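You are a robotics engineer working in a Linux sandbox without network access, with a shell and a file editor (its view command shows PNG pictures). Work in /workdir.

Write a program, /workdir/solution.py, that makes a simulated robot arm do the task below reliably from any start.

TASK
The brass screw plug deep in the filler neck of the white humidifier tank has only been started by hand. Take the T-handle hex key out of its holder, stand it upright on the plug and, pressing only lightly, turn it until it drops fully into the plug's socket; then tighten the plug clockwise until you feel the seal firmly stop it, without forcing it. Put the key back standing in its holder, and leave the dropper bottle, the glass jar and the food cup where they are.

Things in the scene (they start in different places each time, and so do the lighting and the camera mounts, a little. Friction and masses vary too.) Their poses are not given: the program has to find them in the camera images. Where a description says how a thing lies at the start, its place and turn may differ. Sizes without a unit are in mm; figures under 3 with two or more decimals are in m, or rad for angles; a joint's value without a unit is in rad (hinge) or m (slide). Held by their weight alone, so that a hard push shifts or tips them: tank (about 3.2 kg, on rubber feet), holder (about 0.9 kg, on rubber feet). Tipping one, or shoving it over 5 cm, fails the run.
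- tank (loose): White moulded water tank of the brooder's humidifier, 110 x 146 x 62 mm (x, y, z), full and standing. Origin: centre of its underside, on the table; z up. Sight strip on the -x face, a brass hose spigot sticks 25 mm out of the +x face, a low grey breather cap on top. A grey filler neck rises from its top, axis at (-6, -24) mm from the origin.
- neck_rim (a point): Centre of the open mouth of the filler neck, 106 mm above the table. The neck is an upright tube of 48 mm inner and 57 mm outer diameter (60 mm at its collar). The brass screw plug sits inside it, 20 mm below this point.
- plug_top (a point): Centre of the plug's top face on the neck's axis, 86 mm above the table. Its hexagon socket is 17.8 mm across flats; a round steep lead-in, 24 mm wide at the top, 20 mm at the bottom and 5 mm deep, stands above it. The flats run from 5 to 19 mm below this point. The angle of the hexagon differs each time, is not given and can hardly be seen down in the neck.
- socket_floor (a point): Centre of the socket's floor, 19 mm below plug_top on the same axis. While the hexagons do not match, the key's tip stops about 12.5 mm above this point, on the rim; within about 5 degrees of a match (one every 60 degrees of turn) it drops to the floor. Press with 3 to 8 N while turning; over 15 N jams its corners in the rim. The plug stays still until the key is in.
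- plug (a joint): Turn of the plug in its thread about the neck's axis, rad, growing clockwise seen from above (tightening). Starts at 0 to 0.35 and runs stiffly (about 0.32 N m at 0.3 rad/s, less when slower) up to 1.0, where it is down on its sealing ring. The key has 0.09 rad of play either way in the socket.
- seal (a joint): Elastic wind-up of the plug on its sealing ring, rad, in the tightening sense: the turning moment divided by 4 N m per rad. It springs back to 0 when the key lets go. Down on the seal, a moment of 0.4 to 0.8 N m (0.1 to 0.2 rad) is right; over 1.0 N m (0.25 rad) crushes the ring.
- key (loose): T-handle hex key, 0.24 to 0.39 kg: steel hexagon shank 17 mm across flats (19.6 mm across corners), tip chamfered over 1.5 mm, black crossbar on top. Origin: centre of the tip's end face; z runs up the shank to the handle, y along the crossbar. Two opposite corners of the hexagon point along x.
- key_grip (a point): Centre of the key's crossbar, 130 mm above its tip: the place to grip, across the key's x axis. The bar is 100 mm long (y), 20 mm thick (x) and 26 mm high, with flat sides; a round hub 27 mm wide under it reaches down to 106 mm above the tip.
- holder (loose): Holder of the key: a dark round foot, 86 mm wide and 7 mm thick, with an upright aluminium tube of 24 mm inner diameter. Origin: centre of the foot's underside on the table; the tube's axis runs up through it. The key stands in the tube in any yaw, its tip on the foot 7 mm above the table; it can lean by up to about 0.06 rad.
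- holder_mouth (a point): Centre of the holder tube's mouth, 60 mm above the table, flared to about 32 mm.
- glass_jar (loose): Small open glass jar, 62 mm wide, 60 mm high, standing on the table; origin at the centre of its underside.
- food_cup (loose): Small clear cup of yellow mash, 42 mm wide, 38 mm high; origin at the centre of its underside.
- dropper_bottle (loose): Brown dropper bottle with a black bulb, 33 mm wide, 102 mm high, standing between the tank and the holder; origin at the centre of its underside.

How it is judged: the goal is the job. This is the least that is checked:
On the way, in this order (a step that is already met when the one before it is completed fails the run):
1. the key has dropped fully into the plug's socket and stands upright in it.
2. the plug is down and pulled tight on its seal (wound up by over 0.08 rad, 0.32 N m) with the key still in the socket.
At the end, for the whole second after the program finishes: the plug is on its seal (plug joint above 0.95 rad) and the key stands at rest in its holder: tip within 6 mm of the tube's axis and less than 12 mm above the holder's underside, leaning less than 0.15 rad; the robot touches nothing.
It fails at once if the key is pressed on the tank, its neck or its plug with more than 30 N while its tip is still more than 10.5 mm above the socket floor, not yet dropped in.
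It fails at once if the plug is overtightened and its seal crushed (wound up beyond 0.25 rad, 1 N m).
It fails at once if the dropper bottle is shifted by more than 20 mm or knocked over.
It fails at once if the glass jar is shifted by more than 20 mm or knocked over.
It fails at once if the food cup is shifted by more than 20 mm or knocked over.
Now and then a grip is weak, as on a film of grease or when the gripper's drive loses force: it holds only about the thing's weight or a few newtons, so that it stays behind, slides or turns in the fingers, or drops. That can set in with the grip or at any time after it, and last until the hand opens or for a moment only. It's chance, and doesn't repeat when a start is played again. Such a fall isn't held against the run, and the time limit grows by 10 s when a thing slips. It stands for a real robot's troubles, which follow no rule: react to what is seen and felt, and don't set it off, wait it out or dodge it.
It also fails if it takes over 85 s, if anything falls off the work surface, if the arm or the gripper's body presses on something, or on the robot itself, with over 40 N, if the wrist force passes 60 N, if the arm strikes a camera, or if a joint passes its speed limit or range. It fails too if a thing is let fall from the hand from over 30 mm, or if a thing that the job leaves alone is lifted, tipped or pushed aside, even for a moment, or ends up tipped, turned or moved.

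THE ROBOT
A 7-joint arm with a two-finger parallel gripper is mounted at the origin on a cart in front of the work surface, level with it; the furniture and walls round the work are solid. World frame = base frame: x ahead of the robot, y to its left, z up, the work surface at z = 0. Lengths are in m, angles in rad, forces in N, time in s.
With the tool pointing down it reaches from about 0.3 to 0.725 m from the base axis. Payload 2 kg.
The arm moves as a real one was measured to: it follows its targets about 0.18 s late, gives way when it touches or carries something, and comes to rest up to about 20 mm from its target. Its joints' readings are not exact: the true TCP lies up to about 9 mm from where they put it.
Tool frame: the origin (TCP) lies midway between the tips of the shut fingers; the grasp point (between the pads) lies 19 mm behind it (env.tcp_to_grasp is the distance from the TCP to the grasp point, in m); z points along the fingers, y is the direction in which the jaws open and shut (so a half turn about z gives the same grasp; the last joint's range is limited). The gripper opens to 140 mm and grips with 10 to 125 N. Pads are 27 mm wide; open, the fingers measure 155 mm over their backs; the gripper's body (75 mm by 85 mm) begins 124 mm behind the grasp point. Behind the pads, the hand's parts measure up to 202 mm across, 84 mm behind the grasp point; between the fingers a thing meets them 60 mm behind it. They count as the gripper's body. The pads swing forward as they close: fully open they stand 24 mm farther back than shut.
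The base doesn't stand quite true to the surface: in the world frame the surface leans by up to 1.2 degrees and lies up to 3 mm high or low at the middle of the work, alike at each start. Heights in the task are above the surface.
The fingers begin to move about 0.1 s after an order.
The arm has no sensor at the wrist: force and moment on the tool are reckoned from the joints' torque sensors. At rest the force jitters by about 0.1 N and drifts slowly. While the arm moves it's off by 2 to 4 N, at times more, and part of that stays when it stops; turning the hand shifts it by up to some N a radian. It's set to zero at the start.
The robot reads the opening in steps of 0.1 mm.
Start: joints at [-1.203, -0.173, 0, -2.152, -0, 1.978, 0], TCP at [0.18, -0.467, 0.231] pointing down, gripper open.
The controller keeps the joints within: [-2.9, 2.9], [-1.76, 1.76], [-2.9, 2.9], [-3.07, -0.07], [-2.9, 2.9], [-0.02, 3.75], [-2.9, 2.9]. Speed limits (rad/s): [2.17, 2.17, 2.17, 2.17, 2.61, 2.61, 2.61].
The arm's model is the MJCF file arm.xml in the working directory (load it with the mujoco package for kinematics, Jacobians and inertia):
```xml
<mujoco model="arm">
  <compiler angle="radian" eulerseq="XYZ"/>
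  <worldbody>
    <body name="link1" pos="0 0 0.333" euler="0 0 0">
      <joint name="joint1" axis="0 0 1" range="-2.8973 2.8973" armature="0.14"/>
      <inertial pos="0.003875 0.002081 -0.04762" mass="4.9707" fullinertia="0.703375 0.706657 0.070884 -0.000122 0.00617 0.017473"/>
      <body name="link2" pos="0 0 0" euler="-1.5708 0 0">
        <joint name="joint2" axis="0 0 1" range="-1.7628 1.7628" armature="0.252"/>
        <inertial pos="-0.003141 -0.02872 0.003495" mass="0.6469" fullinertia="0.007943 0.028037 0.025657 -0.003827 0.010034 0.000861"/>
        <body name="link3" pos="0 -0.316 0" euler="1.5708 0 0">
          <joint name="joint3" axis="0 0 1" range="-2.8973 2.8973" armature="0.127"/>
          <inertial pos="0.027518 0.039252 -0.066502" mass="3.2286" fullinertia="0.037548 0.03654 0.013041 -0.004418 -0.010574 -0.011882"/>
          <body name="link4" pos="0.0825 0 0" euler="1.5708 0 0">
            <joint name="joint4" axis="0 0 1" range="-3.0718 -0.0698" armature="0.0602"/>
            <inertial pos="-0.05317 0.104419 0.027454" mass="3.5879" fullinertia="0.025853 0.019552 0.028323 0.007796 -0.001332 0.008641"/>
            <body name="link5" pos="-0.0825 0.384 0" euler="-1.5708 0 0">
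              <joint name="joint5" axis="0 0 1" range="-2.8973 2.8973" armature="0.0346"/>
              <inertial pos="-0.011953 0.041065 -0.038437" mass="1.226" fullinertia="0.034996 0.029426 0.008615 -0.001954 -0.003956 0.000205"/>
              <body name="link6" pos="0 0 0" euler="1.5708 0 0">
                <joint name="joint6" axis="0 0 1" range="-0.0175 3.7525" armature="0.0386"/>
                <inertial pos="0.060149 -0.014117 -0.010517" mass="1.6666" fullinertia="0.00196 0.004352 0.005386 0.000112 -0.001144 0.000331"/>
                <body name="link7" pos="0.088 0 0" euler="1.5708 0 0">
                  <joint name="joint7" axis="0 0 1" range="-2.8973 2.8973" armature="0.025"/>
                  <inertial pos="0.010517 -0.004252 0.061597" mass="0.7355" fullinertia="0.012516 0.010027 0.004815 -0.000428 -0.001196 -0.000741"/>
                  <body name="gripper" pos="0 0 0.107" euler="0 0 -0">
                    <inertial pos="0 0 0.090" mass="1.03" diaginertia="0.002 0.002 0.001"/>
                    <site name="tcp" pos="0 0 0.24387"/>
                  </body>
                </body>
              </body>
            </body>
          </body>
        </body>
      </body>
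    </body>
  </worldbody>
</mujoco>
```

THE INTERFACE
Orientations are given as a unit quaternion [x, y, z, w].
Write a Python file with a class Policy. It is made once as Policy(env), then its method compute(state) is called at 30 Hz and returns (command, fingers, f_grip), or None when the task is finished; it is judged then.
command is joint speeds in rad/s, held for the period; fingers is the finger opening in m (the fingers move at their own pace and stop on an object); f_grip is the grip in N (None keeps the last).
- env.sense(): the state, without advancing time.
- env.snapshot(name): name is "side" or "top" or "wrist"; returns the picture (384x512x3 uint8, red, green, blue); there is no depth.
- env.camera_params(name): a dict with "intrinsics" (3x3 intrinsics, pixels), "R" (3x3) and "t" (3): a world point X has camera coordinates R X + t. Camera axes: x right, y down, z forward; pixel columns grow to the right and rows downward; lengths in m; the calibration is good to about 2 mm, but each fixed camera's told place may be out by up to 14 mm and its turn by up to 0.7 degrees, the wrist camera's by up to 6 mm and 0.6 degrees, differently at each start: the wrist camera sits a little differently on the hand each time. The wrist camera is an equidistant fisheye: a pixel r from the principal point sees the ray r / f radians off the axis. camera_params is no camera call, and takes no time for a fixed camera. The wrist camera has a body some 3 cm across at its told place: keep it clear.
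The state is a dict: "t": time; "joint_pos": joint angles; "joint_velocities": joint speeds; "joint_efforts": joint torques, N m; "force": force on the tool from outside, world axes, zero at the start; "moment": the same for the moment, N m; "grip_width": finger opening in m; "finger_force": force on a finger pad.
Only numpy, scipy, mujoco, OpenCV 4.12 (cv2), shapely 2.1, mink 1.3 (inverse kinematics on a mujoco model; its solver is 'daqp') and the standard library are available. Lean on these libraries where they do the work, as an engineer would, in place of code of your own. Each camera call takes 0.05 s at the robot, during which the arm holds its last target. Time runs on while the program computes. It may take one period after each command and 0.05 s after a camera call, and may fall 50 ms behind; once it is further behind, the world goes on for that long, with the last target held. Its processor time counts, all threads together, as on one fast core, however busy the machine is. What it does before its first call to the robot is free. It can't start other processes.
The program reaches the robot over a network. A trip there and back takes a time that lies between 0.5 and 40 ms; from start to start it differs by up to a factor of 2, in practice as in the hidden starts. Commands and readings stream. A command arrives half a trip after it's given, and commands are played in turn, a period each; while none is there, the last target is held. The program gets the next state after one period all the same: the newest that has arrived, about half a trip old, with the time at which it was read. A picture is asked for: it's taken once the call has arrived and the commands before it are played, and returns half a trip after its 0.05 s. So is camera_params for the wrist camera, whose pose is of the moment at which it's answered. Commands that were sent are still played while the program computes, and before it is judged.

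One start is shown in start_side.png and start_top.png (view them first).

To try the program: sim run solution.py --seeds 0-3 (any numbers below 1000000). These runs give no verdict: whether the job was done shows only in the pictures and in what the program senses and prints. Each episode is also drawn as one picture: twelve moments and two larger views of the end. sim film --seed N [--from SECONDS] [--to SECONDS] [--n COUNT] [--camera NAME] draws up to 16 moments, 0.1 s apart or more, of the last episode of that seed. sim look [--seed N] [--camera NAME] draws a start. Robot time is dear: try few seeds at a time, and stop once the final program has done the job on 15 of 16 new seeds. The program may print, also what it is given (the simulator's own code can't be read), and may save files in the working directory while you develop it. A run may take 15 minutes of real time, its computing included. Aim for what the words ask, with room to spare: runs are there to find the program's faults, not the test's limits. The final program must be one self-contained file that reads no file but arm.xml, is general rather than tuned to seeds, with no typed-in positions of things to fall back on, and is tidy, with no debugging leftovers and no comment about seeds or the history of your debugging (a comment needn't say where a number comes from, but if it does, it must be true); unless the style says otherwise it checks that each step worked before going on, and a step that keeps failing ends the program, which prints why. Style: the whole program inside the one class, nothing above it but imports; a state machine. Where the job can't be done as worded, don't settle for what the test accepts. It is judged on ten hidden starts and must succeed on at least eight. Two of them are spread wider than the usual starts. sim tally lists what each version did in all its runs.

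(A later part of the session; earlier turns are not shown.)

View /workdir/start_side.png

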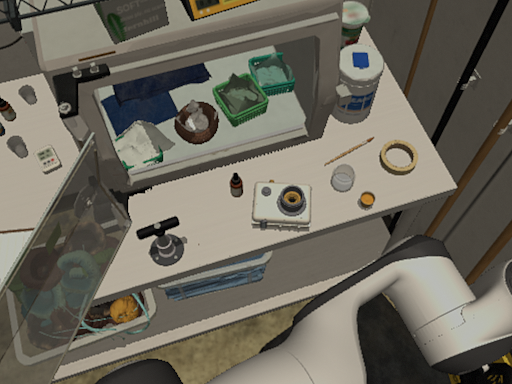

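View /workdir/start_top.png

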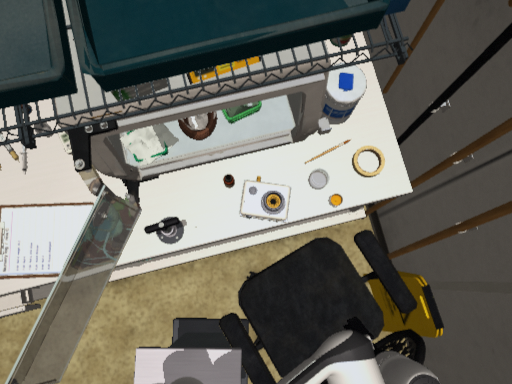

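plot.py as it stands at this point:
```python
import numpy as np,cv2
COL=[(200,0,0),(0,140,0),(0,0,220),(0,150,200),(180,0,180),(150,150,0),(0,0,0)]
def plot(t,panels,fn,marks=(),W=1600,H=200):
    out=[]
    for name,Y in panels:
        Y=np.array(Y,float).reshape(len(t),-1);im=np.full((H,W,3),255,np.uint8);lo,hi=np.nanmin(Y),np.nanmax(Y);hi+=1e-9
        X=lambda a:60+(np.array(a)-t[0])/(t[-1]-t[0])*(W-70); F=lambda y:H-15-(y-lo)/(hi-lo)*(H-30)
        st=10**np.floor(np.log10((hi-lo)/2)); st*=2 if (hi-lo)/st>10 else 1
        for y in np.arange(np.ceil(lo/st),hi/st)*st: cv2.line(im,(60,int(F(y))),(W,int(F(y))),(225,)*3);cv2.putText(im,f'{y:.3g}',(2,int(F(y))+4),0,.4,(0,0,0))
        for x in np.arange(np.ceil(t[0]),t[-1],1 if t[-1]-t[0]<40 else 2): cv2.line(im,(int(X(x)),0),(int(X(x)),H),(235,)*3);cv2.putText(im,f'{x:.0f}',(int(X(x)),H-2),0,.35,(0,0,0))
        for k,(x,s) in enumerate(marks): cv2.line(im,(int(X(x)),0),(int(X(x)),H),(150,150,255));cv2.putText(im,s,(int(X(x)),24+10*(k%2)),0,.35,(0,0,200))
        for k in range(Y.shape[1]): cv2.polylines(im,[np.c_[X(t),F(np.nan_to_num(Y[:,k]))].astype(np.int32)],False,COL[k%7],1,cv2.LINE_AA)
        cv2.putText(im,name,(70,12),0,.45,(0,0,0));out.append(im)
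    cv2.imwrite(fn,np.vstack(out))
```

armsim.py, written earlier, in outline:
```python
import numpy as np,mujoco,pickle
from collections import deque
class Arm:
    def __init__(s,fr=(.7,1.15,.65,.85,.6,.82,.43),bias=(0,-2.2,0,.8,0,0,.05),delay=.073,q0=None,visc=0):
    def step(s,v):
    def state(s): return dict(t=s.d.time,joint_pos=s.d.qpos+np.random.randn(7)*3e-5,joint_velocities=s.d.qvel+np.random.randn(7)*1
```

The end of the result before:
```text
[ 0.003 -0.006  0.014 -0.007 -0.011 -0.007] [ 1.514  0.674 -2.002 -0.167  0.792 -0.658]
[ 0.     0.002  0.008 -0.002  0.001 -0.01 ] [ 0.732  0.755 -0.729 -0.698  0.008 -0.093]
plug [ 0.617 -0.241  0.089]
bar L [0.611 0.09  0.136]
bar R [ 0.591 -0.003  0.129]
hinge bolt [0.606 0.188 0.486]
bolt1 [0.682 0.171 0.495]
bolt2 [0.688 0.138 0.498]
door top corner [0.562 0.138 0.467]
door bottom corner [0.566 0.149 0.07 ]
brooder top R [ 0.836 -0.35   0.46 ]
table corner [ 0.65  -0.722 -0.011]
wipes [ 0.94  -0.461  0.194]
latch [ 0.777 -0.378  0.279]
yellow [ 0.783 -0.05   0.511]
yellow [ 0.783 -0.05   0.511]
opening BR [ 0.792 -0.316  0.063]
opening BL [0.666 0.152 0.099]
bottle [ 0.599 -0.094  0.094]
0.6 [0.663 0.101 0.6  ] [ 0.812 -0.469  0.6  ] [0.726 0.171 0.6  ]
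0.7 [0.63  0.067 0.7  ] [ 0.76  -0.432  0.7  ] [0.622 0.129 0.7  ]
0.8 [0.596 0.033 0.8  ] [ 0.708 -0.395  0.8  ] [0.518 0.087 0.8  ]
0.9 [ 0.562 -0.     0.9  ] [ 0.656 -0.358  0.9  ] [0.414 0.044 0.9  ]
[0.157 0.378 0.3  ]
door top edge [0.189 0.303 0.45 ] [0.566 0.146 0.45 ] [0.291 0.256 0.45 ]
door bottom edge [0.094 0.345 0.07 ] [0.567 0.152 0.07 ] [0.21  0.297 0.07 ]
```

```bash
cd /workdir; cat > t3.py <<'E'
import numpy as np,mujoco,mink
np.set_printoptions(precision=3,suppress=True,linewidth=150)
m=mujoco.MjModel.from_xml_path('arm.xml');cfg=mink.Configuration(m);task=mink.FrameTask('tcp','site',1,1);post=mink.PostureTask(m,[0,0,.05,0,0,0,0])
def ik(p,yaw,q3):
    c,s=np.cos(yaw),np.sin(yaw);R=np.array([[c,s,0],[s,-c,0],[0,0,-1]]);q=np.array([-q3,.3,q3,-2,0,2.3,-yaw]);post.set_target(q)
    task.set_target(mink.SE3.from_rotation_and_translation(mink.SO3.from_matrix(R),np.array(p)));cfg.update(q)
    for _ in range(50):cfg.integrate_inplace(mink.solve_ik(cfg,[task,post],1,'daqp',1e-3),1)
    return cfg.q.copy()
A=np.linspace(0,6.28,24);pts=np.array([[.052*np.cos(a),y,.052*np.sin(a)] for a in A for y in (0,.06,.12)]+[[x,y,z] for x in (-.04,.04) for y in (.07,.12) for z in (-.05,-.1,-.15)])
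def dist(P):
    a=np.array([.565,.148]);u=np.array([-.923,.385]);s=np.clip((P[:,:2]-a)@u,0,.5);d=P[:,:2]-a-s[:,None]*u;h=np.linalg.norm(d,axis=1)*np.sign(d@[-.385,-.923]);dz=P[:,2]-.467
    return np.where(dz>0,np.hypot(np.maximum(h,0),dz),h).min()
for p in ([.6,.044,.128],[.54,.08,.128],[.48,.1,.128],[.53,.09,.19],[.65,-.28,.24]):
  for q3 in (0,.5,.8,1.1,1.4):
    q=ik(p,1.5,q3);d=cfg.data;P=pts@d.xmat[5].reshape(3,3).T+d.xpos[5];print(p,q3,q,'elbow',d.xpos[4],'wrist',d.xpos[5],round(dist(P),3))
E
python t3.py
```

```text
[0.6, 0.044, 0.128] 0 [ 0.073  0.217  0.    -1.944 -0.     2.16  -1.427] elbow [0.148 0.011 0.624] wrist [0.512 0.038 0.479] -0.008
[0.6, 0.044, 0.128] 0.5 [-0.397  0.245  0.5   -1.942 -0.14   2.153 -1.332] elbow [ 0.151 -0.02   0.622] wrist [0.513 0.029 0.479] 0.001
[0.6, 0.044, 0.128] 0.8 [-0.671  0.303  0.8   -1.937 -0.257  2.137 -1.254] elbow [ 0.154 -0.046  0.617] wrist [0.515 0.023 0.479] 0.009
[0.6, 0.044, 0.128] 1.1 [-0.922  0.435  1.1   -1.925 -0.446  2.088 -1.13 ] elbow [ 0.16  -0.089  0.604] wrist [0.518 0.012 0.479] 0.022
[0.6, 0.044, 0.128] 1.4 [-1.095  0.747  1.4   -1.892 -0.792  1.919 -0.922] elbow [ 0.175 -0.163  0.555] wrist [ 0.526 -0.004  0.479] 0.046
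[0.54, 0.08, 0.128] 0 [ 0.147  0.06   0.    -2.155 -0.     2.215 -1.353] elbow [0.1   0.015 0.643] wrist [0.453 0.067 0.479] -0.011
[0.54, 0.08, 0.128] 0.5 [-0.347  0.068  0.5   -2.155 -0.041  2.214 -1.324] elbow [0.102 0.005 0.643] wrist [0.453 0.065 0.479] -0.008
[0.54, 0.08, 0.128] 0.8 [-0.642  0.086  0.8   -2.154 -0.077  2.213 -1.298] elbow [ 0.103 -0.003  0.643] wrist [0.454 0.062 0.479] -0.005
[0.54, 0.08, 0.128] 1.1 [-0.932  0.13   1.1   -2.153 -0.145  2.207 -1.249] elbow [ 0.106 -0.019  0.641] wrist [0.455 0.058 0.479] -0.0
[0.54, 0.08, 0.128] 1.4 [-1.194  0.312  1.4   -2.142 -0.373  2.163 -1.088] elbow [ 0.116 -0.073  0.629] wrist [0.459 0.045 0.479] 0.017
[0.48, 0.1, 0.128] 0 [ 0.205 -0.097 -0.    -2.346 -0.     2.249 -1.295] elbow [0.05  0.011 0.656] wrist [0.394 0.082 0.479] 0.0
[0.48, 0.1, 0.128] 0.5 [-0.3   -0.111  0.5   -2.345  0.068  2.247 -1.345] elbow [0.047 0.027 0.655] wrist [0.393 0.086 0.479] -0.005
[0.48, 0.1, 0.128] 0.8 [-0.605 -0.139  0.8   -2.344  0.128  2.243 -1.39 ] elbow [0.044 0.041 0.654] wrist [0.393 0.09  0.479] -0.009
[0.48, 0.1, 0.128] 1.1 [-0.916 -0.215  1.1   -2.34   0.242  2.227 -1.475] elbow [0.04  0.069 0.65 ] wrist [0.392 0.098 0.479] -0.017
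[0.48, 0.1, 0.128] 1.4 [-1.28  -0.637  1.381 -2.299  0.714  2.039 -1.816] elbow [0.027 0.191 0.596] wrist [0.397 0.127 0.479] -0.04
[0.53, 0.09, 0.19] 0 [ 0.168 -0.031 -0.    -2.099 -0.     2.068 -1.332] elbow [0.072 0.012 0.651] wrist [0.443 0.075 0.541] 0.025
[0.53, 0.09, 0.19] 0.5 [-0.337 -0.035  0.5   -2.099  0.019  2.068 -1.346] elbow [0.071 0.017 0.651] wrist [0.443 0.077 0.541] 0.024
[0.53, 0.09, 0.19] 0.8 [-0.641 -0.045  0.8   -2.098  0.036  2.067 -1.359] elbow [0.07  0.022 0.651] wrist [0.443 0.078 0.541] 0.023
[0.53, 0.09, 0.19] 1.1 [-0.949 -0.069  1.1   -2.098  0.07   2.066 -1.383] elbow [0.069 0.03  0.651] wrist [0.443 0.08  0.541] 0.022
[0.53, 0.09, 0.19] 1.4 [-1.292 -0.212  1.4   -2.093  0.235  2.045 -1.505] elbow [0.064 0.073 0.645] wrist [0.442 0.09  0.541] 0.022
[0.65, -0.28, 0.24] 0 [-0.407  0.516  0.    -1.206 -0.     1.722 -1.907] elbow [ 0.209 -0.09   0.567] wrist [ 0.569 -0.245  0.591] 0.262
[0.65, -0.28, 0.24] 0.5 [-0.747  0.563  0.5   -1.2   -0.261  1.701 -1.78 ] elbow [ 0.195 -0.127  0.562] wrist [ 0.565 -0.256  0.591] 0.285
[0.65, -0.28, 0.24] 0.8 [-0.927  0.643  0.8   -1.19  -0.447  1.661 -1.694] elbow [ 0.189 -0.153  0.551] wrist [ 0.564 -0.263  0.591] 0.298
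[0.65, -0.28, 0.24] 1.1 [-1.064  0.776  1.1   -1.172 -0.674  1.586 -1.601] elbow [ 0.185 -0.181  0.532] wrist [ 0.562 -0.271  0.591] 0.307
[0.65, -0.28, 0.24] 1.4 [-1.138  0.963  1.4   -1.148 -0.95   1.463 -1.509] elbow [ 0.186 -0.209  0.502] wrist [ 0.562 -0.279  0.591] 0.316
```

```bash
cd /workdir; cat > solution.py <<'E'
"""Tighten the humidifier tank's screw plug with the T-handle hex key and put the key back."""
from collections import Counter, deque

import cv2
import mink
import mujoco
import numpy as np
from scipy.ndimage import gaussian_filter1d
from scipy.optimize import least_squares
from scipy.spatial.transform import Rotation


class Policy:
    DT = 1 / 30

    PLUG_HEIGHT, RIM_ABOVE_PLUG, SEAT_DEPTH, SOCKET_DEPTH = 0.086, 0.020, 0.0065, 0.019
    FOOT_HEIGHT, TUBE_DEPTH = 0.007, 0.053
    KEY_LENGTH, BAR_WIDTH = 0.143, 0.020
    RADIUS = {"plug": 0.0217, "dot": 0.0074, "foot": 0.0428}

    START = np.array([-1.203, -0.173, 0.0, -2.152, 0.0, 1.978, 0.0])
    POSTURE = np.array([-1.2, 0.7, 1.3, -1.8, -0.75, 1.9, 0.0])
    MAX_SPEED = 0.85 * np.array([2.17] * 4 + [2.61] * 3)
    JOINT_STIFFNESS = np.diag([40.0, 30, 50, 25, 35, 25, 10])
    JOINT_DAMPING = np.diag([4.0, 6, 5, 5, 3, 2, 1])
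    HAND_STIFFNESS = np.diag([400.0] * 3 + [15.0] * 3)
    HAND_DAMPING = np.diag([37.0] * 3 + [2.0] * 3)
    FRICTION = np.array([0.7, 1.15, 0.6, 0.85, 0.6, 0.82, 0.43])

    OPEN, GRIP_FORCE, GRIP_DEPTH = 0.050, 100.0, 0.020
    PRESS, TURN_SPEED = 5.0, 0.2

    def __init__(self, env):
        self.env = env
        self.model = mujoco.MjModel.from_xml_path("arm.xml")
        self.data = mujoco.MjData(self.model)
        self.ik = mink.Configuration(self.model)
        self.hand_task = mink.FrameTask("tcp", "site", 1.0, 1.0)
        self.elbow_task = mink.PostureTask(self.model, [0, 0, 0, 0, 0.05, 0, 0])
        self.elbow_task.set_target(self.POSTURE)

        self.targets = deque([self.START] * 4, maxlen=4)
        self.refs = deque([self.START] * 5, maxlen=5)
        self.q_ref = self.START
        self.slide = np.zeros(7)
        self.trim = np.zeros(7)
        self.lift_force = 0.0
        self.soft = False
        self.moments = deque([0.0] * 3, maxlen=3)
        self.fingers = self.OPEN
        self.up = np.array([0.0, 0.0, 1.0])
        self.goal, self.yaw = None, 0.0

        self.mount_error = np.zeros(6)
        self.points, self.sightings = {}, []
        self.tries = Counter()
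        self.holding = False
        self.enter("locate")

    def enter(self, name):
        self.state = name
        self.tries[name] += 1
        self.steps = getattr(self, "state_" + name)() if name != "done" else None

    def compute(self, state):
        self.read(state)
        while self.state != "done":
            try:
                next(self.steps)
                return self.servo(), self.fingers, self.GRIP_FORCE
            except StopIteration as end:
                self.enter(end.value)
        return None

    def give_up(self, why):
        print(f"Stopped in state '{self.state}': {why}")
        return "done"

    # ---- states
    def state_locate(self):
        self.q_ref = self.solve_ik(*self.hand_pose(self.q), self.START) if False else self.START
        self.find_from_above()
        first = self.points["plug"] * [1, 1, 0] + [-0.06, -0.04, 0.21]
        self.goal, self.yaw = first, 0.0
        q_end = self.solve_ik(first, self.orientation(0.0), self.POSTURE, 40)
        for u in self.ramp(2.6):
            self.q_ref = self.START + u * (q_end - self.START)
            yield
        return "survey_plug"

    def state_survey_plug(self):
        rough = self.points["plug"].copy()
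        hexagon = 0
        for yaw in (None, 0.0, 1.1, 2.2):
            if yaw is not None:
                yield from self.move(self.points["plug"] + 0.118 * self.up, yaw)
            view = yield from self.look()
            if not self.sight(view, "plug", 0.06 if yaw is None else 0.02):
                return self.give_up("the plug is not seen")
            self.adjust()
            if yaw is not None:
                hexagon += self.hexagon_vote(view)
        self.socket_yaw = np.angle(hexagon) / 6
        self.points["dot"][:2] += (self.points["plug"] - rough)[:2]
        return "survey_key"

    def state_survey_key(self):
        for turn, height in ((-1.2 if self.bar_yaw > 1.2 else 1.2, 0.05), (0.0, 0.04)):
            yield from self.move(self.points["dot"] + height * self.up, self.bar_yaw + turn)
            view = yield from self.look()
            if not self.sight(view, "dot", 0.04):
                return self.give_up("the key is not seen")
            self.adjust()
            self.points.setdefault("foot", self.points["dot"] - self.KEY_LENGTH * self.up)
            self.sight(view, "foot", 0.015)
            self.adjust()
            self.bar_yaw = self.bar_direction(view, self.bar_yaw)
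        return "grasp"

    def state_grasp(self):
        dot = self.points["dot"]
        yield from self.move(dot + 0.015 * self.up, self.bar_yaw)
        yield from self.move(dot - self.GRIP_DEPTH * self.up, self.bar_yaw, speed=0.04)
        yield from self.settle()
        self.fingers = 0.0
        yield from self.wait(0.9)
        if abs(self.width - self.BAR_WIDTH) > 0.003:
            return self.give_up(f"grip width {self.width}")
        self.holding = True
        self.tip_in_hand = self.hand_R.T @ (dot - self.KEY_LENGTH * self.up - self.hand_p)
        self.tip_in_hand[1] = 0.0
        yield from self.look()
        return "lift"

    def state_lift(self):
        self.lift_force = 3.0
        yield from self.move(self.goal + 0.117 * self.up, self.yaw, speed=0.07)
        return "carry"

    def state_carry(self):
        yaw = 1.3 + (self.socket_yaw + 0.25 - 1.3) % (np.pi / 3)
        yield from self.move_tip(self.points["plug"] + 0.036 * self.up, yaw + 0.2, speed=0.15)
        yield from self.look()
        self.soften(0)
        idle = []
        for _ in range(30):
            self.yaw -= self.TURN_SPEED * self.DT
            yield from self.comply()
            idle.append(self.moment)
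        self.idle_moment = np.mean(idle[-12:])
        self.stiffen()
        return "seat"

    def state_seat(self):
        plug = self.points["plug"]
        yield from self.move_tip(plug + 0.015 * self.up, self.yaw, speed=0.03)
        yield from self.move_tip(plug + 0.001 * self.up, self.yaw, speed=0.012)
        self.soften(-1)
        yield from self.press(self.PRESS)
        rim = self.depth_below(plug)
        start = self.yaw
        while self.depth_below(plug) < rim + 0.002:
            self.yaw -= self.TURN_SPEED * self.DT
            yield from self.comply()
            if start - self.yaw > 1.3 or self.moment - self.idle_moment > 0.3:
                return self.give_up("no drop")
        yield from self.press(self.PRESS)
        if self.depth_below(plug) < rim + 0.010:
            return self.give_up("no full drop")
        return "tighten"

    def state_tighten(self):
        start = self.yaw
        while self.moment - self.idle_moment < 0.52:
            self.yaw -= self.TURN_SPEED * self.DT
            yield from self.comply()
            if start - self.yaw > 1.6:
                return self.give_up("no seal")
        for _ in range(15):
            yield from self.comply()
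        for _ in range(24):
            self.yaw += 0.3 * self.DT
            yield from self.comply()
        return "withdraw"

    def state_withdraw(self):
        self.stiffen()
        self.lift_force = 3.0
        yield from self.move(self.goal + 0.022 * self.up, self.yaw, speed=0.02)
        yield from self.move(self.goal + 0.033 * self.up, self.yaw, speed=0.05)
        return "put_back"

    def state_put_back(self):
        foot = self.points["foot"]
        yield from self.move_tip(foot + 0.117 * self.up, self.bar_yaw, speed=0.15)
        yield from self.look()
        yield from self.move_tip(foot + 0.065 * self.up, self.yaw, speed=0.06)
        yield from self.move_tip(foot + 0.005 * self.up, self.yaw, speed=0.035)
        self.soften(-1)
        yield from self.press(4.0)
        self.stiffen()
        self.lift_force = 0.0
        self.holding = False
        self.fingers = self.OPEN
        yield from self.wait(0.6)
        yield from self.move(self.goal + 0.065 * self.up, self.yaw, speed=0.07)
        yield from self.look()
        return "done"

    # ---- motions
    def ramp(self, duration):
        u = np.linspace(0, 1, int(np.ceil(duration / self.DT)) + 1)[1:]
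        return u**3 * (10 - 15 * u + 6 * u**2)

    def wait(self, duration):
        for _ in range(round(duration / self.DT)):
            yield

    def move(self, point, yaw, speed=0.2):
        p0, yaw0 = self.goal, self.yaw
        distance = np.linalg.norm(point - p0)
        for u in self.ramp(max(distance / speed, abs(yaw - yaw0) / 0.9, 3.5 * np.sqrt(distance), 0.2)):
            self.goal, self.yaw = p0 + u * (point - p0), yaw0 + u * (yaw - yaw0)
            self.q_ref = self.solve_ik(self.goal, self.orientation(self.yaw), self.q_ref)
            yield

    def move_tip(self, point, yaw, speed):
        yield from self.move(point - self.orientation(yaw) @ self.tip_in_hand, yaw, speed)

    def settle(self):
        yield from self.wait(0.2)
        for _ in range(40):
            if np.linalg.norm(self.hand_p - self.goal) < 0.001 and np.abs(self.q_speed).max() < 0.01:
                return
            yield

    def soften(self, direction):
        self.soft = True
        self.slide[:6] = np.clip(direction * np.linalg.solve(self.tip_jacobian[:, [0, 1, 2, 3, 5, 6]], np.r_[self.up, 0, 0, 0])[[0, 1, 2, 3, 0, 4]] * [1, 1, 1, 1, 0, 1] / 0.2, -1, 1) if direction else self.slide[:6]

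    def stiffen(self):
        self.soft = False
        self.goal = self.hand_p.copy()
        self.q_ref = self.solve_ik(self.goal, self.orientation(self.yaw), self.q_ref)
        self.refs.extend([self.q_ref] * 5)

    def comply(self):
        self.goal = self.goal + self.up * (self.up @ (self.hand_p - self.goal))
        self.q_ref = self.solve_ik(self.goal, self.orientation(self.yaw), self.q_ref)
        yield

    def press(self, force):
        heights = deque(maxlen=10)
        for _ in range(90):
            wanted = 3.0 - force
            self.lift_force += np.clip(wanted - self.lift_force, -0.2, 0.2)
            yield from self.comply()
            if abs(wanted - self.lift_force) < 1e-6:
                heights.append(self.up @ self.hand_p)
                if len(heights) == heights.maxlen and np.ptp(heights) < 0.0002:
                    return

    def depth_below(self, point):
        return self.up @ (point - self.hand_p - self.hand_R @ self.tip_in_hand)

    # ---- arm
    def read(self, state):
        self.time, self.width = state["t"], state["grip_width"]
        self.q, self.q_speed = np.array(state["joint_pos"]), np.array(state["joint_velocities"])
        self.force = np.array(state["force"])
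        self.hand_p, self.hand_R = self.hand_pose(self.q)
        model, data, hand = self.model, self.data, self.model.body("gripper").id
        flange, self.tip_jacobian = np.zeros((6, 7)), np.zeros((6, 7))
        mujoco.mj_jacBody(model, data, flange[:3], flange[3:], hand)
        tip = self.hand_p + (self.KEY_LENGTH - self.GRIP_DEPTH) * self.hand_R[:, 2]
        mujoco.mj_jac(model, data, self.tip_jacobian[:3], self.tip_jacobian[3:], tip, hand)
        self.stiffness = self.JOINT_STIFFNESS + flange.T @ self.HAND_STIFFNESS @ flange
        self.damping = self.JOINT_DAMPING + flange.T @ self.HAND_DAMPING @ flange
        self.gravity = data.qfrc_bias.copy()
        drive = self.stiffness @ (0.8 * self.targets[2] + 0.2 * self.targets[3] - self.q) - self.damping @ self.q_speed
        self.moments.append(drive[6])
        self.moment = np.mean(self.moments)

    def hand_pose(self, q):
        self.data.qpos[:] = q
        mujoco.mj_forward(self.model, self.data)
        site = self.data.site("tcp")
        return site.xpos.copy(), site.xmat.reshape(3, 3).copy()

    def orientation(self, yaw):
        y = np.cross([np.cos(yaw), np.sin(yaw), 0.0], self.up)
        y /= np.linalg.norm(y)
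        return np.column_stack([np.cross(self.up, y), y, -self.up])

    def solve_ik(self, point, rotation, q, iterations=2):
        self.hand_task.set_target(mink.SE3.from_rotation_and_translation(mink.SO3.from_matrix(rotation), point))
        self.ik.update(q)
        for _ in range(iterations):
            step = mink.solve_ik(self.ik, [self.hand_task, self.elbow_task], 1.0, "daqp", 1e-7)
            self.ik.integrate_inplace(step, 1.0)
        return self.ik.q.copy()

    def servo(self):
        dt, refs = self.DT, self.refs
        refs.appendleft(self.q_ref)
        speed = (refs[0] - refs[1]) / dt
        if self.soft:
            speed[:6] = 0.0
            if abs(speed[6]) > 0.03:
                self.slide[6] = np.sign(speed[6])
            torque = self.damping @ speed
        else:
            error = 0.8 * refs[3] + 0.2 * refs[4] - self.q
            speed_error = (refs[3] - refs[4]) / dt - self.q_speed
            stuck = np.exp(-(self.q_speed / 0.013) ** 2)
            self.slide = np.clip(self.slide + speed * dt / 0.0001 + 15 * dt * stuck * np.clip(error / 0.0006, -1, 1), -1, 1)
            self.trim += dt * (2.2 * self.stiffness @ np.clip(error, -0.015, 0.015)
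                               + 0.5 * self.FRICTION * stuck * np.clip(error / 0.004, -1, 1))
            torque = np.zeros(7)
            mujoco.mj_mulM(self.model, self.data, torque, (refs[0] - 2 * refs[1] + refs[2]) / dt**2)
            torque += self.damping @ (speed + 0.1 * speed_error) + 0.5 * self.stiffness @ error
        torque += 0.83 * self.FRICTION * self.slide + self.trim + 0.04 * self.gravity
        torque += self.tip_jacobian[:3].T @ (self.lift_force * self.up)
        wanted = self.q_ref + np.linalg.solve(self.stiffness, torque)
        command = (wanted - self.targets[0]) / dt
        command /= max(1.0, np.max(np.abs(command) / self.MAX_SPEED))
        self.targets.appendleft(self.targets[0] + command * dt)
        return command

    # ---- vision
    @staticmethod
    def brightness(rgb):
        return np.log(np.maximum(rgb.mean(-1), 0) + 8)

    @staticmethod
    def warmth(rgb):
        rgb = np.maximum(rgb, 0) + 8
        return np.log(rgb[..., 0] / rgb[..., 2])

    @staticmethod
    def grid(half, step):
        axis = np.arange(-round(half / step), round(half / step) + 1) * step
        x, y = np.meshgrid(axis, axis, indexing="ij")
        return np.stack([x, y, np.zeros_like(x)], -1)

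    @staticmethod
    def masked_mean(image, mask):
        return cv2.filter2D(image, -1, (mask / mask.sum()).astype(np.float32))

    def ring_mean(self, image, step, inner, outer):
        radius = np.linalg.norm(self.grid(outer, step), axis=-1)
        return self.masked_mean(image, (radius >= inner) & (radius <= outer))

    def find_from_above(self):
        camera, image, step = self.env.camera_params("top"), self.env.snapshot("top"), 0.0025
        x, y = np.meshgrid(np.arange(0.2, 0.8, step), np.arange(-0.6, 0.6, step), indexing="ij")
        reachable = (np.hypot(x, y) > 0.3) & (np.hypot(x, y) < 0.76)

        def plan(height):
            pixels = (np.stack([x, y, np.full_like(x, height)], -1) @ camera["R"].T + camera["t"]) @ camera["intrinsics"].T
            pixels = (pixels[..., :2] / pixels[..., 2:]).astype(np.float32)
            return cv2.remap(image.astype(np.float32), pixels, None, cv2.INTER_LINEAR, borderMode=cv2.BORDER_REPLICATE)

        def ring(values, inner, outer):
            return self.ring_mean(values, step, inner, outer)

        neck = plan(self.PLUG_HEIGHT + self.RIM_ABOVE_PLUG / 2)
        light, warm = self.brightness(neck), self.warmth(neck)
        brass = ring(warm, 0.010, 0.018) - np.maximum(ring(warm, 0.025, 0.030), ring(warm, 0.034, 0.042))
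        collar = ring(light, 0.035, 0.043) - ring(light, 0.023, 0.029)
        hole = ring(light, 0.011, 0.018) - ring(light, 0, 0.006) + 0.2
        plug_score = brass.clip(0) * collar.clip(0) * hole.clip(0) * reachable
        best = np.unravel_index(plug_score.argmax(), x.shape)
        self.points["plug"] = np.array([x[best], y[best], self.PLUG_HEIGHT])

        offsets = self.grid(0.06, step)
        radius, bearing = np.linalg.norm(offsets, axis=-1), np.arctan2(offsets[..., 1], offsets[..., 0])
        light, edges = self.brightness(plan(self.FOOT_HEIGHT)), []
        for angle in np.arange(8) * np.pi / 4:
            sector = np.cos(bearing - angle) > 0.92
            edges.append(self.masked_mean(light, sector & (abs(radius - 0.0515) < 0.0045))
                         - self.masked_mean(light, sector & (abs(radius - 0.034) < 0.006)))
        foot = cv2.dilate(np.sort(edges, 0)[2:5].mean(0), np.ones((5, 5)))
        light, bars = self.brightness(plan(0.14)), []
        dot, yaws = ring(light, 0, 0.004), np.arange(18) * np.pi / 18
        for yaw in yaws:
            along, across = abs(radius * np.cos(bearing - yaw)), abs(radius * np.sin(bearing - yaw))
            arms = self.masked_mean(light, (along > 0.012) & (along < 0.047) & (across < 0.007))
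            beside = self.masked_mean(light, (across > 0.015) & (across < 0.022))
            bars.append(np.minimum(beside - arms, 2 * (dot - arms)))
        key_score = np.max(bars, 0).clip(0) * foot.clip(0) * reachable
        best = np.unravel_index(key_score.argmax(), x.shape)
        self.points["dot"] = np.array([x[best], y[best], self.FOOT_HEIGHT + self.KEY_LENGTH])
        self.bar_yaw = yaws[np.argmax(bars, 0)[best]]

    def look(self):
        yield from self.settle()
        image = self.env.snapshot("wrist").astype(np.float32)
        told = self.env.camera_params("wrist") if not self.sightings else None
        p, R = self.hand_pose(self.env.sense()["joint_pos"])
        if told:
            self.lens = told["intrinsics"]
            self.mount_p, self.mount_R = R.T @ (-told["R"].T @ told["t"] - p), R.T @ told["R"].T
        self.hand_pose(self.q)
        return {"image": image, "p": p, "R": R}

    def camera(self, view, mount_error=None):
        error = self.mount_error if mount_error is None else mount_error
        return (view["p"] + view["R"] @ (self.mount_p + error[:3]),
                view["R"] @ Rotation.from_rotvec(error[3:]).as_matrix() @ self.mount_R)

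    def project(self, camera, points):
        rays = (points - camera[0]) @ camera[1]
        off_axis = np.maximum(np.linalg.norm(rays[..., :2], axis=-1, keepdims=True), 1e-9)
        return rays[..., :2] / off_axis * np.arctan2(off_axis, rays[..., 2:]) * self.lens[0, 0] + self.lens[:2, 2]

    def sample(self, view, points):
        pixels = self.project(self.camera(view), points).astype(np.float32)
        return cv2.remap(view["image"], pixels, None, cv2.INTER_CUBIC, borderMode=cv2.BORDER_REPLICATE)

    def find_disc(self, view, name, guess, search):
        radius, step = self.RADIUS[name], 0.0005 if name == "dot" else 0.001
        shade = {"plug": self.warmth, "dot": self.brightness, "foot": lambda rgb: -self.brightness(rgb)}[name]
        band = min(0.3 * radius, 0.004)
        offsets = self.grid(search + radius + band, step)
        patch = shade(self.sample(view, guess + offsets))
        inner = radius - band if name == "foot" else 0.5 * radius
        score = self.ring_mean(patch, step, inner, radius) - self.ring_mean(patch, step, radius, radius + band)
        score[np.abs(offsets).max(-1) > search] = -np.inf
        centre = guess + offsets[np.unravel_index(score.argmax(), score.shape)]

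        eye = self.camera(view)[0]
        angles = np.linspace(0, 2 * np.pi, 72, endpoint=False)
        spokes = np.column_stack([np.cos(angles), np.sin(angles), np.zeros_like(angles)])
        if name == "plug":
            towards = (eye - centre)[:2]
            spokes = spokes[spokes[:, :2] @ towards < 0.45 * np.linalg.norm(towards)]
        if name == "dot":
            shade = lambda rgb: rgb.mean(-1)
        for reach in (band + 0.001, 0.6 * band + 0.0005):
            radii = radius + np.linspace(-reach, reach, 41)
            profiles = shade(self.sample(view, centre + spokes[:, None] * radii[:, None]))
            slopes = gaussian_filter1d(profiles, 0.0005 / (radii[1] - radii[0]), order=1, mode="nearest")
            edge = centre[:2] + spokes[:, :2] * radii[slopes.argmin(1), None]
            fit = least_squares(lambda c: np.linalg.norm(edge - c[:2], axis=1) - c[2], [*centre[:2], radius],
                                loss="cauchy", f_scale=0.0003, x_scale=0.001)
            centre[:2], radius = fit.x[:2], fit.x[2]
        support = np.mean(np.abs(fit.fun) < 0.0006)
        self.last_fit = (name, centre.copy(), radius, support)
        if support < (0.4 if name == "foot" else 0.65) or abs(radius / self.RADIUS[name] - 1) > 0.2:
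            return None
        return eye + (centre - eye) * self.RADIUS[name] / radius

    def sight(self, view, name, search):
        centre = self.find_disc(view, name, self.points[name], search)
        if centre is None:
            return False
        camera = self.camera(view)
        self.sightings.append((view, name, self.project(camera, centre), np.linalg.norm(centre - camera[0])))
        return True

    def adjust(self):
        names = sorted({name for _, name, _, _ in self.sightings})
        heights = {"plug": self.PLUG_HEIGHT, "foot": self.FOOT_HEIGHT, "dot": self.FOOT_HEIGHT + self.KEY_LENGTH}

        def residuals(x):
            points = dict(zip(names, x[6:].reshape(-1, 3)))
            terms = [x[:3] / 0.003, x[3:6] / 0.005, [(points[name][2] - heights[name]) / 0.01 for name in names]]
            for view, name, pixel, distance in self.sightings:
                camera = self.camera(view, x[:6])
                terms += [(self.project(camera, points[name]) - pixel) / 0.2,
                          [(np.linalg.norm(points[name] - camera[0]) - distance) / 0.003]]
            return np.concatenate(terms)

        start = np.concatenate([self.mount_error] + [self.points[name] for name in names])
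        fit = least_squares(residuals, start, x_scale=0.001, ftol=1e-4, max_nfev=8)
        self.last_adjust = fit.fun
        self.mount_error = fit.x[:6]
        self.points.update(zip(names, fit.x[6:].reshape(-1, 3).copy()))

    def hexagon_vote(self, view):
        offsets = self.grid(0.015, 0.0004)
        patch = self.warmth(self.sample(view, self.points["plug"] - 0.012 * self.up + offsets))
        along_x, along_y = np.gradient(cv2.GaussianBlur(patch, (0, 0), 1.5))
        gradient = (along_x + 1j * along_y)[np.linalg.norm(offsets, axis=-1) < 0.012]
        weight = np.abs(gradient) ** 2
        return np.sum(weight * np.exp(6j * np.angle(gradient))) / weight.sum()

    def bar_direction(self, view, guess):
        along, across = np.meshgrid(np.linspace(-0.042, 0.042, 43), np.linspace(-0.018, 0.018, 73), indexing="ij")
        yaws, sharpness = guess + np.radians(np.arange(-20, 21)), []
        for yaw in yaws:
            c, s = np.cos(yaw), np.sin(yaw)
            points = self.points["dot"] + np.stack([c * along - s * across, s * along + c * across, 0 * along - 0.005], -1)
            sharpness.append(np.sum(np.diff(self.brightness(self.sample(view, points)).mean(0)) ** 2))
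        return yaws[np.argmax(sharpness)]
E
cat > mkdev.py <<'E'
import sys
extra=open(sys.argv[1]).read() if len(sys.argv)>1 else ''
open('dev.py','w').write(open('solution.py').read()+'''
import pickle,time,os
Base=Policy
np.set_printoptions(precision=4,suppress=True,linewidth=170)
class Policy(Base):
    def __init__(s,env):
        s.log=[];s.marks=[];s.views=[];s.time=0;s.notes=[];super().__init__(env)
    def enter(s,n,*a):
        s.marks.append((s.time,n));super().enter(n,*a)
    def look(s,*a,**k):
        v=yield from super().look(*a,**k);s.views.append(dict(v,image=v['image'].astype(np.uint8),t=s.time,state=s.state));return v
    def find_disc(s,*a,**k):
        r=super().find_disc(*a,**k);s.notes.append((round(s.time,1),getattr(s,'last_fit',a[1]),r));return r
    def hexagon_vote(s,v):
        r=super().hexagon_vote(v);s.notes.append(('hex',round(abs(r),2),round(np.angle(r)/6,3)));return r
    def compute(s,st):
        try: r=super().compute(st)
        except Exception:
            import traceback;traceback.print_exc(file=__import__('sys').stdout);r=None
        tip=s.hand_p+s.hand_R@getattr(s,'tip_in_hand',np.array([0,0,.123]))
        s.log.append(dict(st,tip=tip,p=s.hand_p,R=s.hand_R,goal=s.goal if s.goal is not None else s.hand_p,yaw=s.yaw,m=s.moment,lf=s.lift_force,soft=s.soft,trim=s.trim.copy(),qt=s.targets[0],qr=s.q_ref,slide=s.slide.copy(),up=s.up.copy()))
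        if r is None:
            fn=f'/workdir/d/r{int(time.time()*10)%10**6}_{os.getpid()}.pkl'
            A={k:v for k,v in s.__dict__.items() if isinstance(v,(float,int,np.ndarray,dict,list,str,tuple)) and k!='sightings'}
            A['sightings']=[(dict(p=v['p'],R=v['R']),*o) for v,*o in s.sightings]
            pickle.dump(A,open(fn,'wb'));print(fn,[(round(t,1),n) for t,n in s.marks]);print(s.points,s.mount_error)
        return r
'''+extra)
E
cat > show.py <<'E'
import sys,pickle,numpy as np,cv2
from plot import plot
np.set_printoptions(precision=4,suppress=True,linewidth=170)
A=pickle.load(open(sys.argv[1],'rb'));t0,t1=(float(sys.argv[2]),float(sys.argv[3])) if len(sys.argv)>2 else (0,999)
l=[x for x in A['log'] if t0<=x['t']<=t1];G=lambda k:np.array([x[k] for x in l]);t=G('t')
if len(sys.argv)<=2:
    for n in A['notes']:print(n)
    print({k:A.get(k) for k in ('socket_yaw','bar_yaw','idle_moment','tip_in_hand','last_adjust','up')})
pl=A['points']['plug'];ft=A['points'].get('foot',pl);tip=G('tip');near=np.linalg.norm((tip-pl)[:,:2],axis=1)<np.linalg.norm((tip-ft)[:,:2],axis=1)
rel=(tip-np.where(near[:,None],pl,ft))*1e3;R=G('R');yaw=np.arctan2(R[:,1,0],R[:,0,0])
plot(t,[('tip xy',np.clip(rel[:,:2],-6,6)),('tip z',np.clip(rel[:,2],-25,15)),('track err mm',np.clip((G('goal')-G('p'))*1e3,-6,6)),('yaw, tilt*30',np.c_[G('yaw'),yaw,-R[:,:2,2]*30]),('F, lift',np.c_[G('force'),G('lf')]),('model m, Mz',np.clip(np.c_[G('m')-A.get('idle_moment',0),G('moment')[:,2]],-1.2,1.2)),('width mm, ff/4',np.c_[np.clip(G('grip_width')*1e3,0,35),G('finger_force')/4])],'pl.png',A['marks'])
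I=[v['image'][:,:,::-1].copy() for v in A['views']]
for i,v in zip(I,A['views']):cv2.putText(i,f"{v['t']:.1f} {v['state']}",(5,15),0,.5,(0,0,255))
I+=[0*I[0]]*(-len(I)%4);cv2.imwrite('m.png',np.vstack([np.hstack(I[k:k+4]) for k in range(0,len(I),4)]))
E
cat > t4.py <<'E'
from solution import *
from armsim import Arm
import time
np.set_printoptions(precision=3,suppress=True,linewidth=170)
class P(Policy):
    def find_from_above(s): s.points=dict(plug=np.array(PL),dot=np.array([.6,.04,.15]),foot=np.array([.6,.04,.007]));s.bar_yaw=1.4
    def look(s): yield from s.settle()
    def sight(s,*a): return True
    def adjust(s): pass
    def hexagon_vote(s,v): return 1
    def bar_direction(s,v,g): return g
for PL in ([.62,-.28,.086],[.48,.06,.086]):
  p=P(None);a=Arm(bias=np.zeros(7));st=a.state();L=[];T=0
  while p.state not in('seat','done'):
    g=p.gravity if L else np.zeros(7);a.bias=.045*g
    t=time.process_time();r=p.compute(dict(st,grip_width=.02,force=np.zeros(3)));T+=time.process_time()-t;st=a.step(r[0]);L.append(np.r_[st['t'],p.hand_p,p.q,(p.hand_p-p.hand_pose(p.refs[3])[0])*1e3,r[0]])
  L=np.array(L);print(L[:90:10,:11],L[:,4:11].min(0),L[:,4:11].max(0),np.abs(L[:,14:]).max(0),T/len(L),L[-1,0])
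from plot import plot
plot(L[:,0],[('e',np.clip(L[:,11:14],-8,8)),('q',L[:,4:11]),('v',L[:,14:])],'pl.png')
E
python t4.py
```

View /workdir/pl.png

```text
[[ 0.033  0.18  -0.466  0.231 -1.203 -0.173  0.    -2.152  0.     1.978 -0.   ]
 [ 0.367  0.182 -0.466  0.229 -1.204 -0.168  0.009 -2.151 -0.005  1.978 -0.   ]
 [ 0.7    0.204 -0.461  0.212 -1.229 -0.098  0.114 -2.107 -0.061  1.958 -0.005]
 [ 1.033  0.259 -0.445  0.177 -1.284  0.059  0.342 -2.011 -0.185  1.912 -0.02 ]
 [ 1.367  0.347 -0.408  0.141 -1.357  0.27   0.656 -1.884 -0.355  1.85  -0.037]
 [ 1.7    0.446 -0.361  0.139 -1.434  0.483  0.979 -1.754 -0.529  1.786 -0.057]
 [ 2.033  0.52  -0.331  0.174 -1.496  0.647  1.232 -1.651 -0.664  1.736 -0.075]
 [ 2.367  0.553 -0.322  0.204 -1.528  0.736  1.364 -1.597 -0.734  1.711 -0.083]
 [ 2.7    0.559 -0.321  0.21  -1.533  0.753  1.388 -1.587 -0.748  1.706 -0.084]] [-1.533 -0.173  0.    -2.152 -0.751  1.583 -2.588] [-1.095  0.792  1.602 -1.323  0.     1.978  0.346] [0.566 0.796 1.021 0.907 0.542 0.698 2.218] 0.0009723023427561918 18.866666666665747
[[ 0.033  0.18  -0.466  0.231 -1.203 -0.173  0.    -2.152  0.     1.978  0.   ]
 [ 0.367  0.183 -0.463  0.226 -1.206 -0.166  0.014 -2.154 -0.004  1.978  0.002]
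 [ 0.7    0.206 -0.427  0.178 -1.253 -0.082  0.174 -2.169 -0.061  1.959  0.055]
 [ 1.033  0.243 -0.334  0.092 -1.355  0.102  0.52  -2.202 -0.185  1.918  0.167]
 [ 1.367  0.285 -0.193  0.036 -1.491  0.347  0.996 -2.256 -0.356  1.862  0.321]
 [ 1.7    0.341 -0.072  0.063 -1.635  0.579  1.492 -2.308 -0.526  1.803  0.473]
 [ 2.033  0.393 -0.007  0.14  -1.757  0.768  1.882 -2.344 -0.661  1.757  0.592]
 [ 2.367  0.416  0.015  0.197 -1.818  0.883  2.081 -2.368 -0.735  1.733  0.659]
 [ 2.7    0.42   0.019  0.209 -1.826  0.904  2.117 -2.373 -0.748  1.729  0.672]] [-1.826 -0.173 -0.    -2.374 -0.751  1.647 -1.829] [-1.095  0.91   2.12  -1.702  0.     1.978  0.701] [0.716 1.334 1.561 0.833 0.554 0.743 1.87 ] 0.0009267853321428574 18.66666666666593
```

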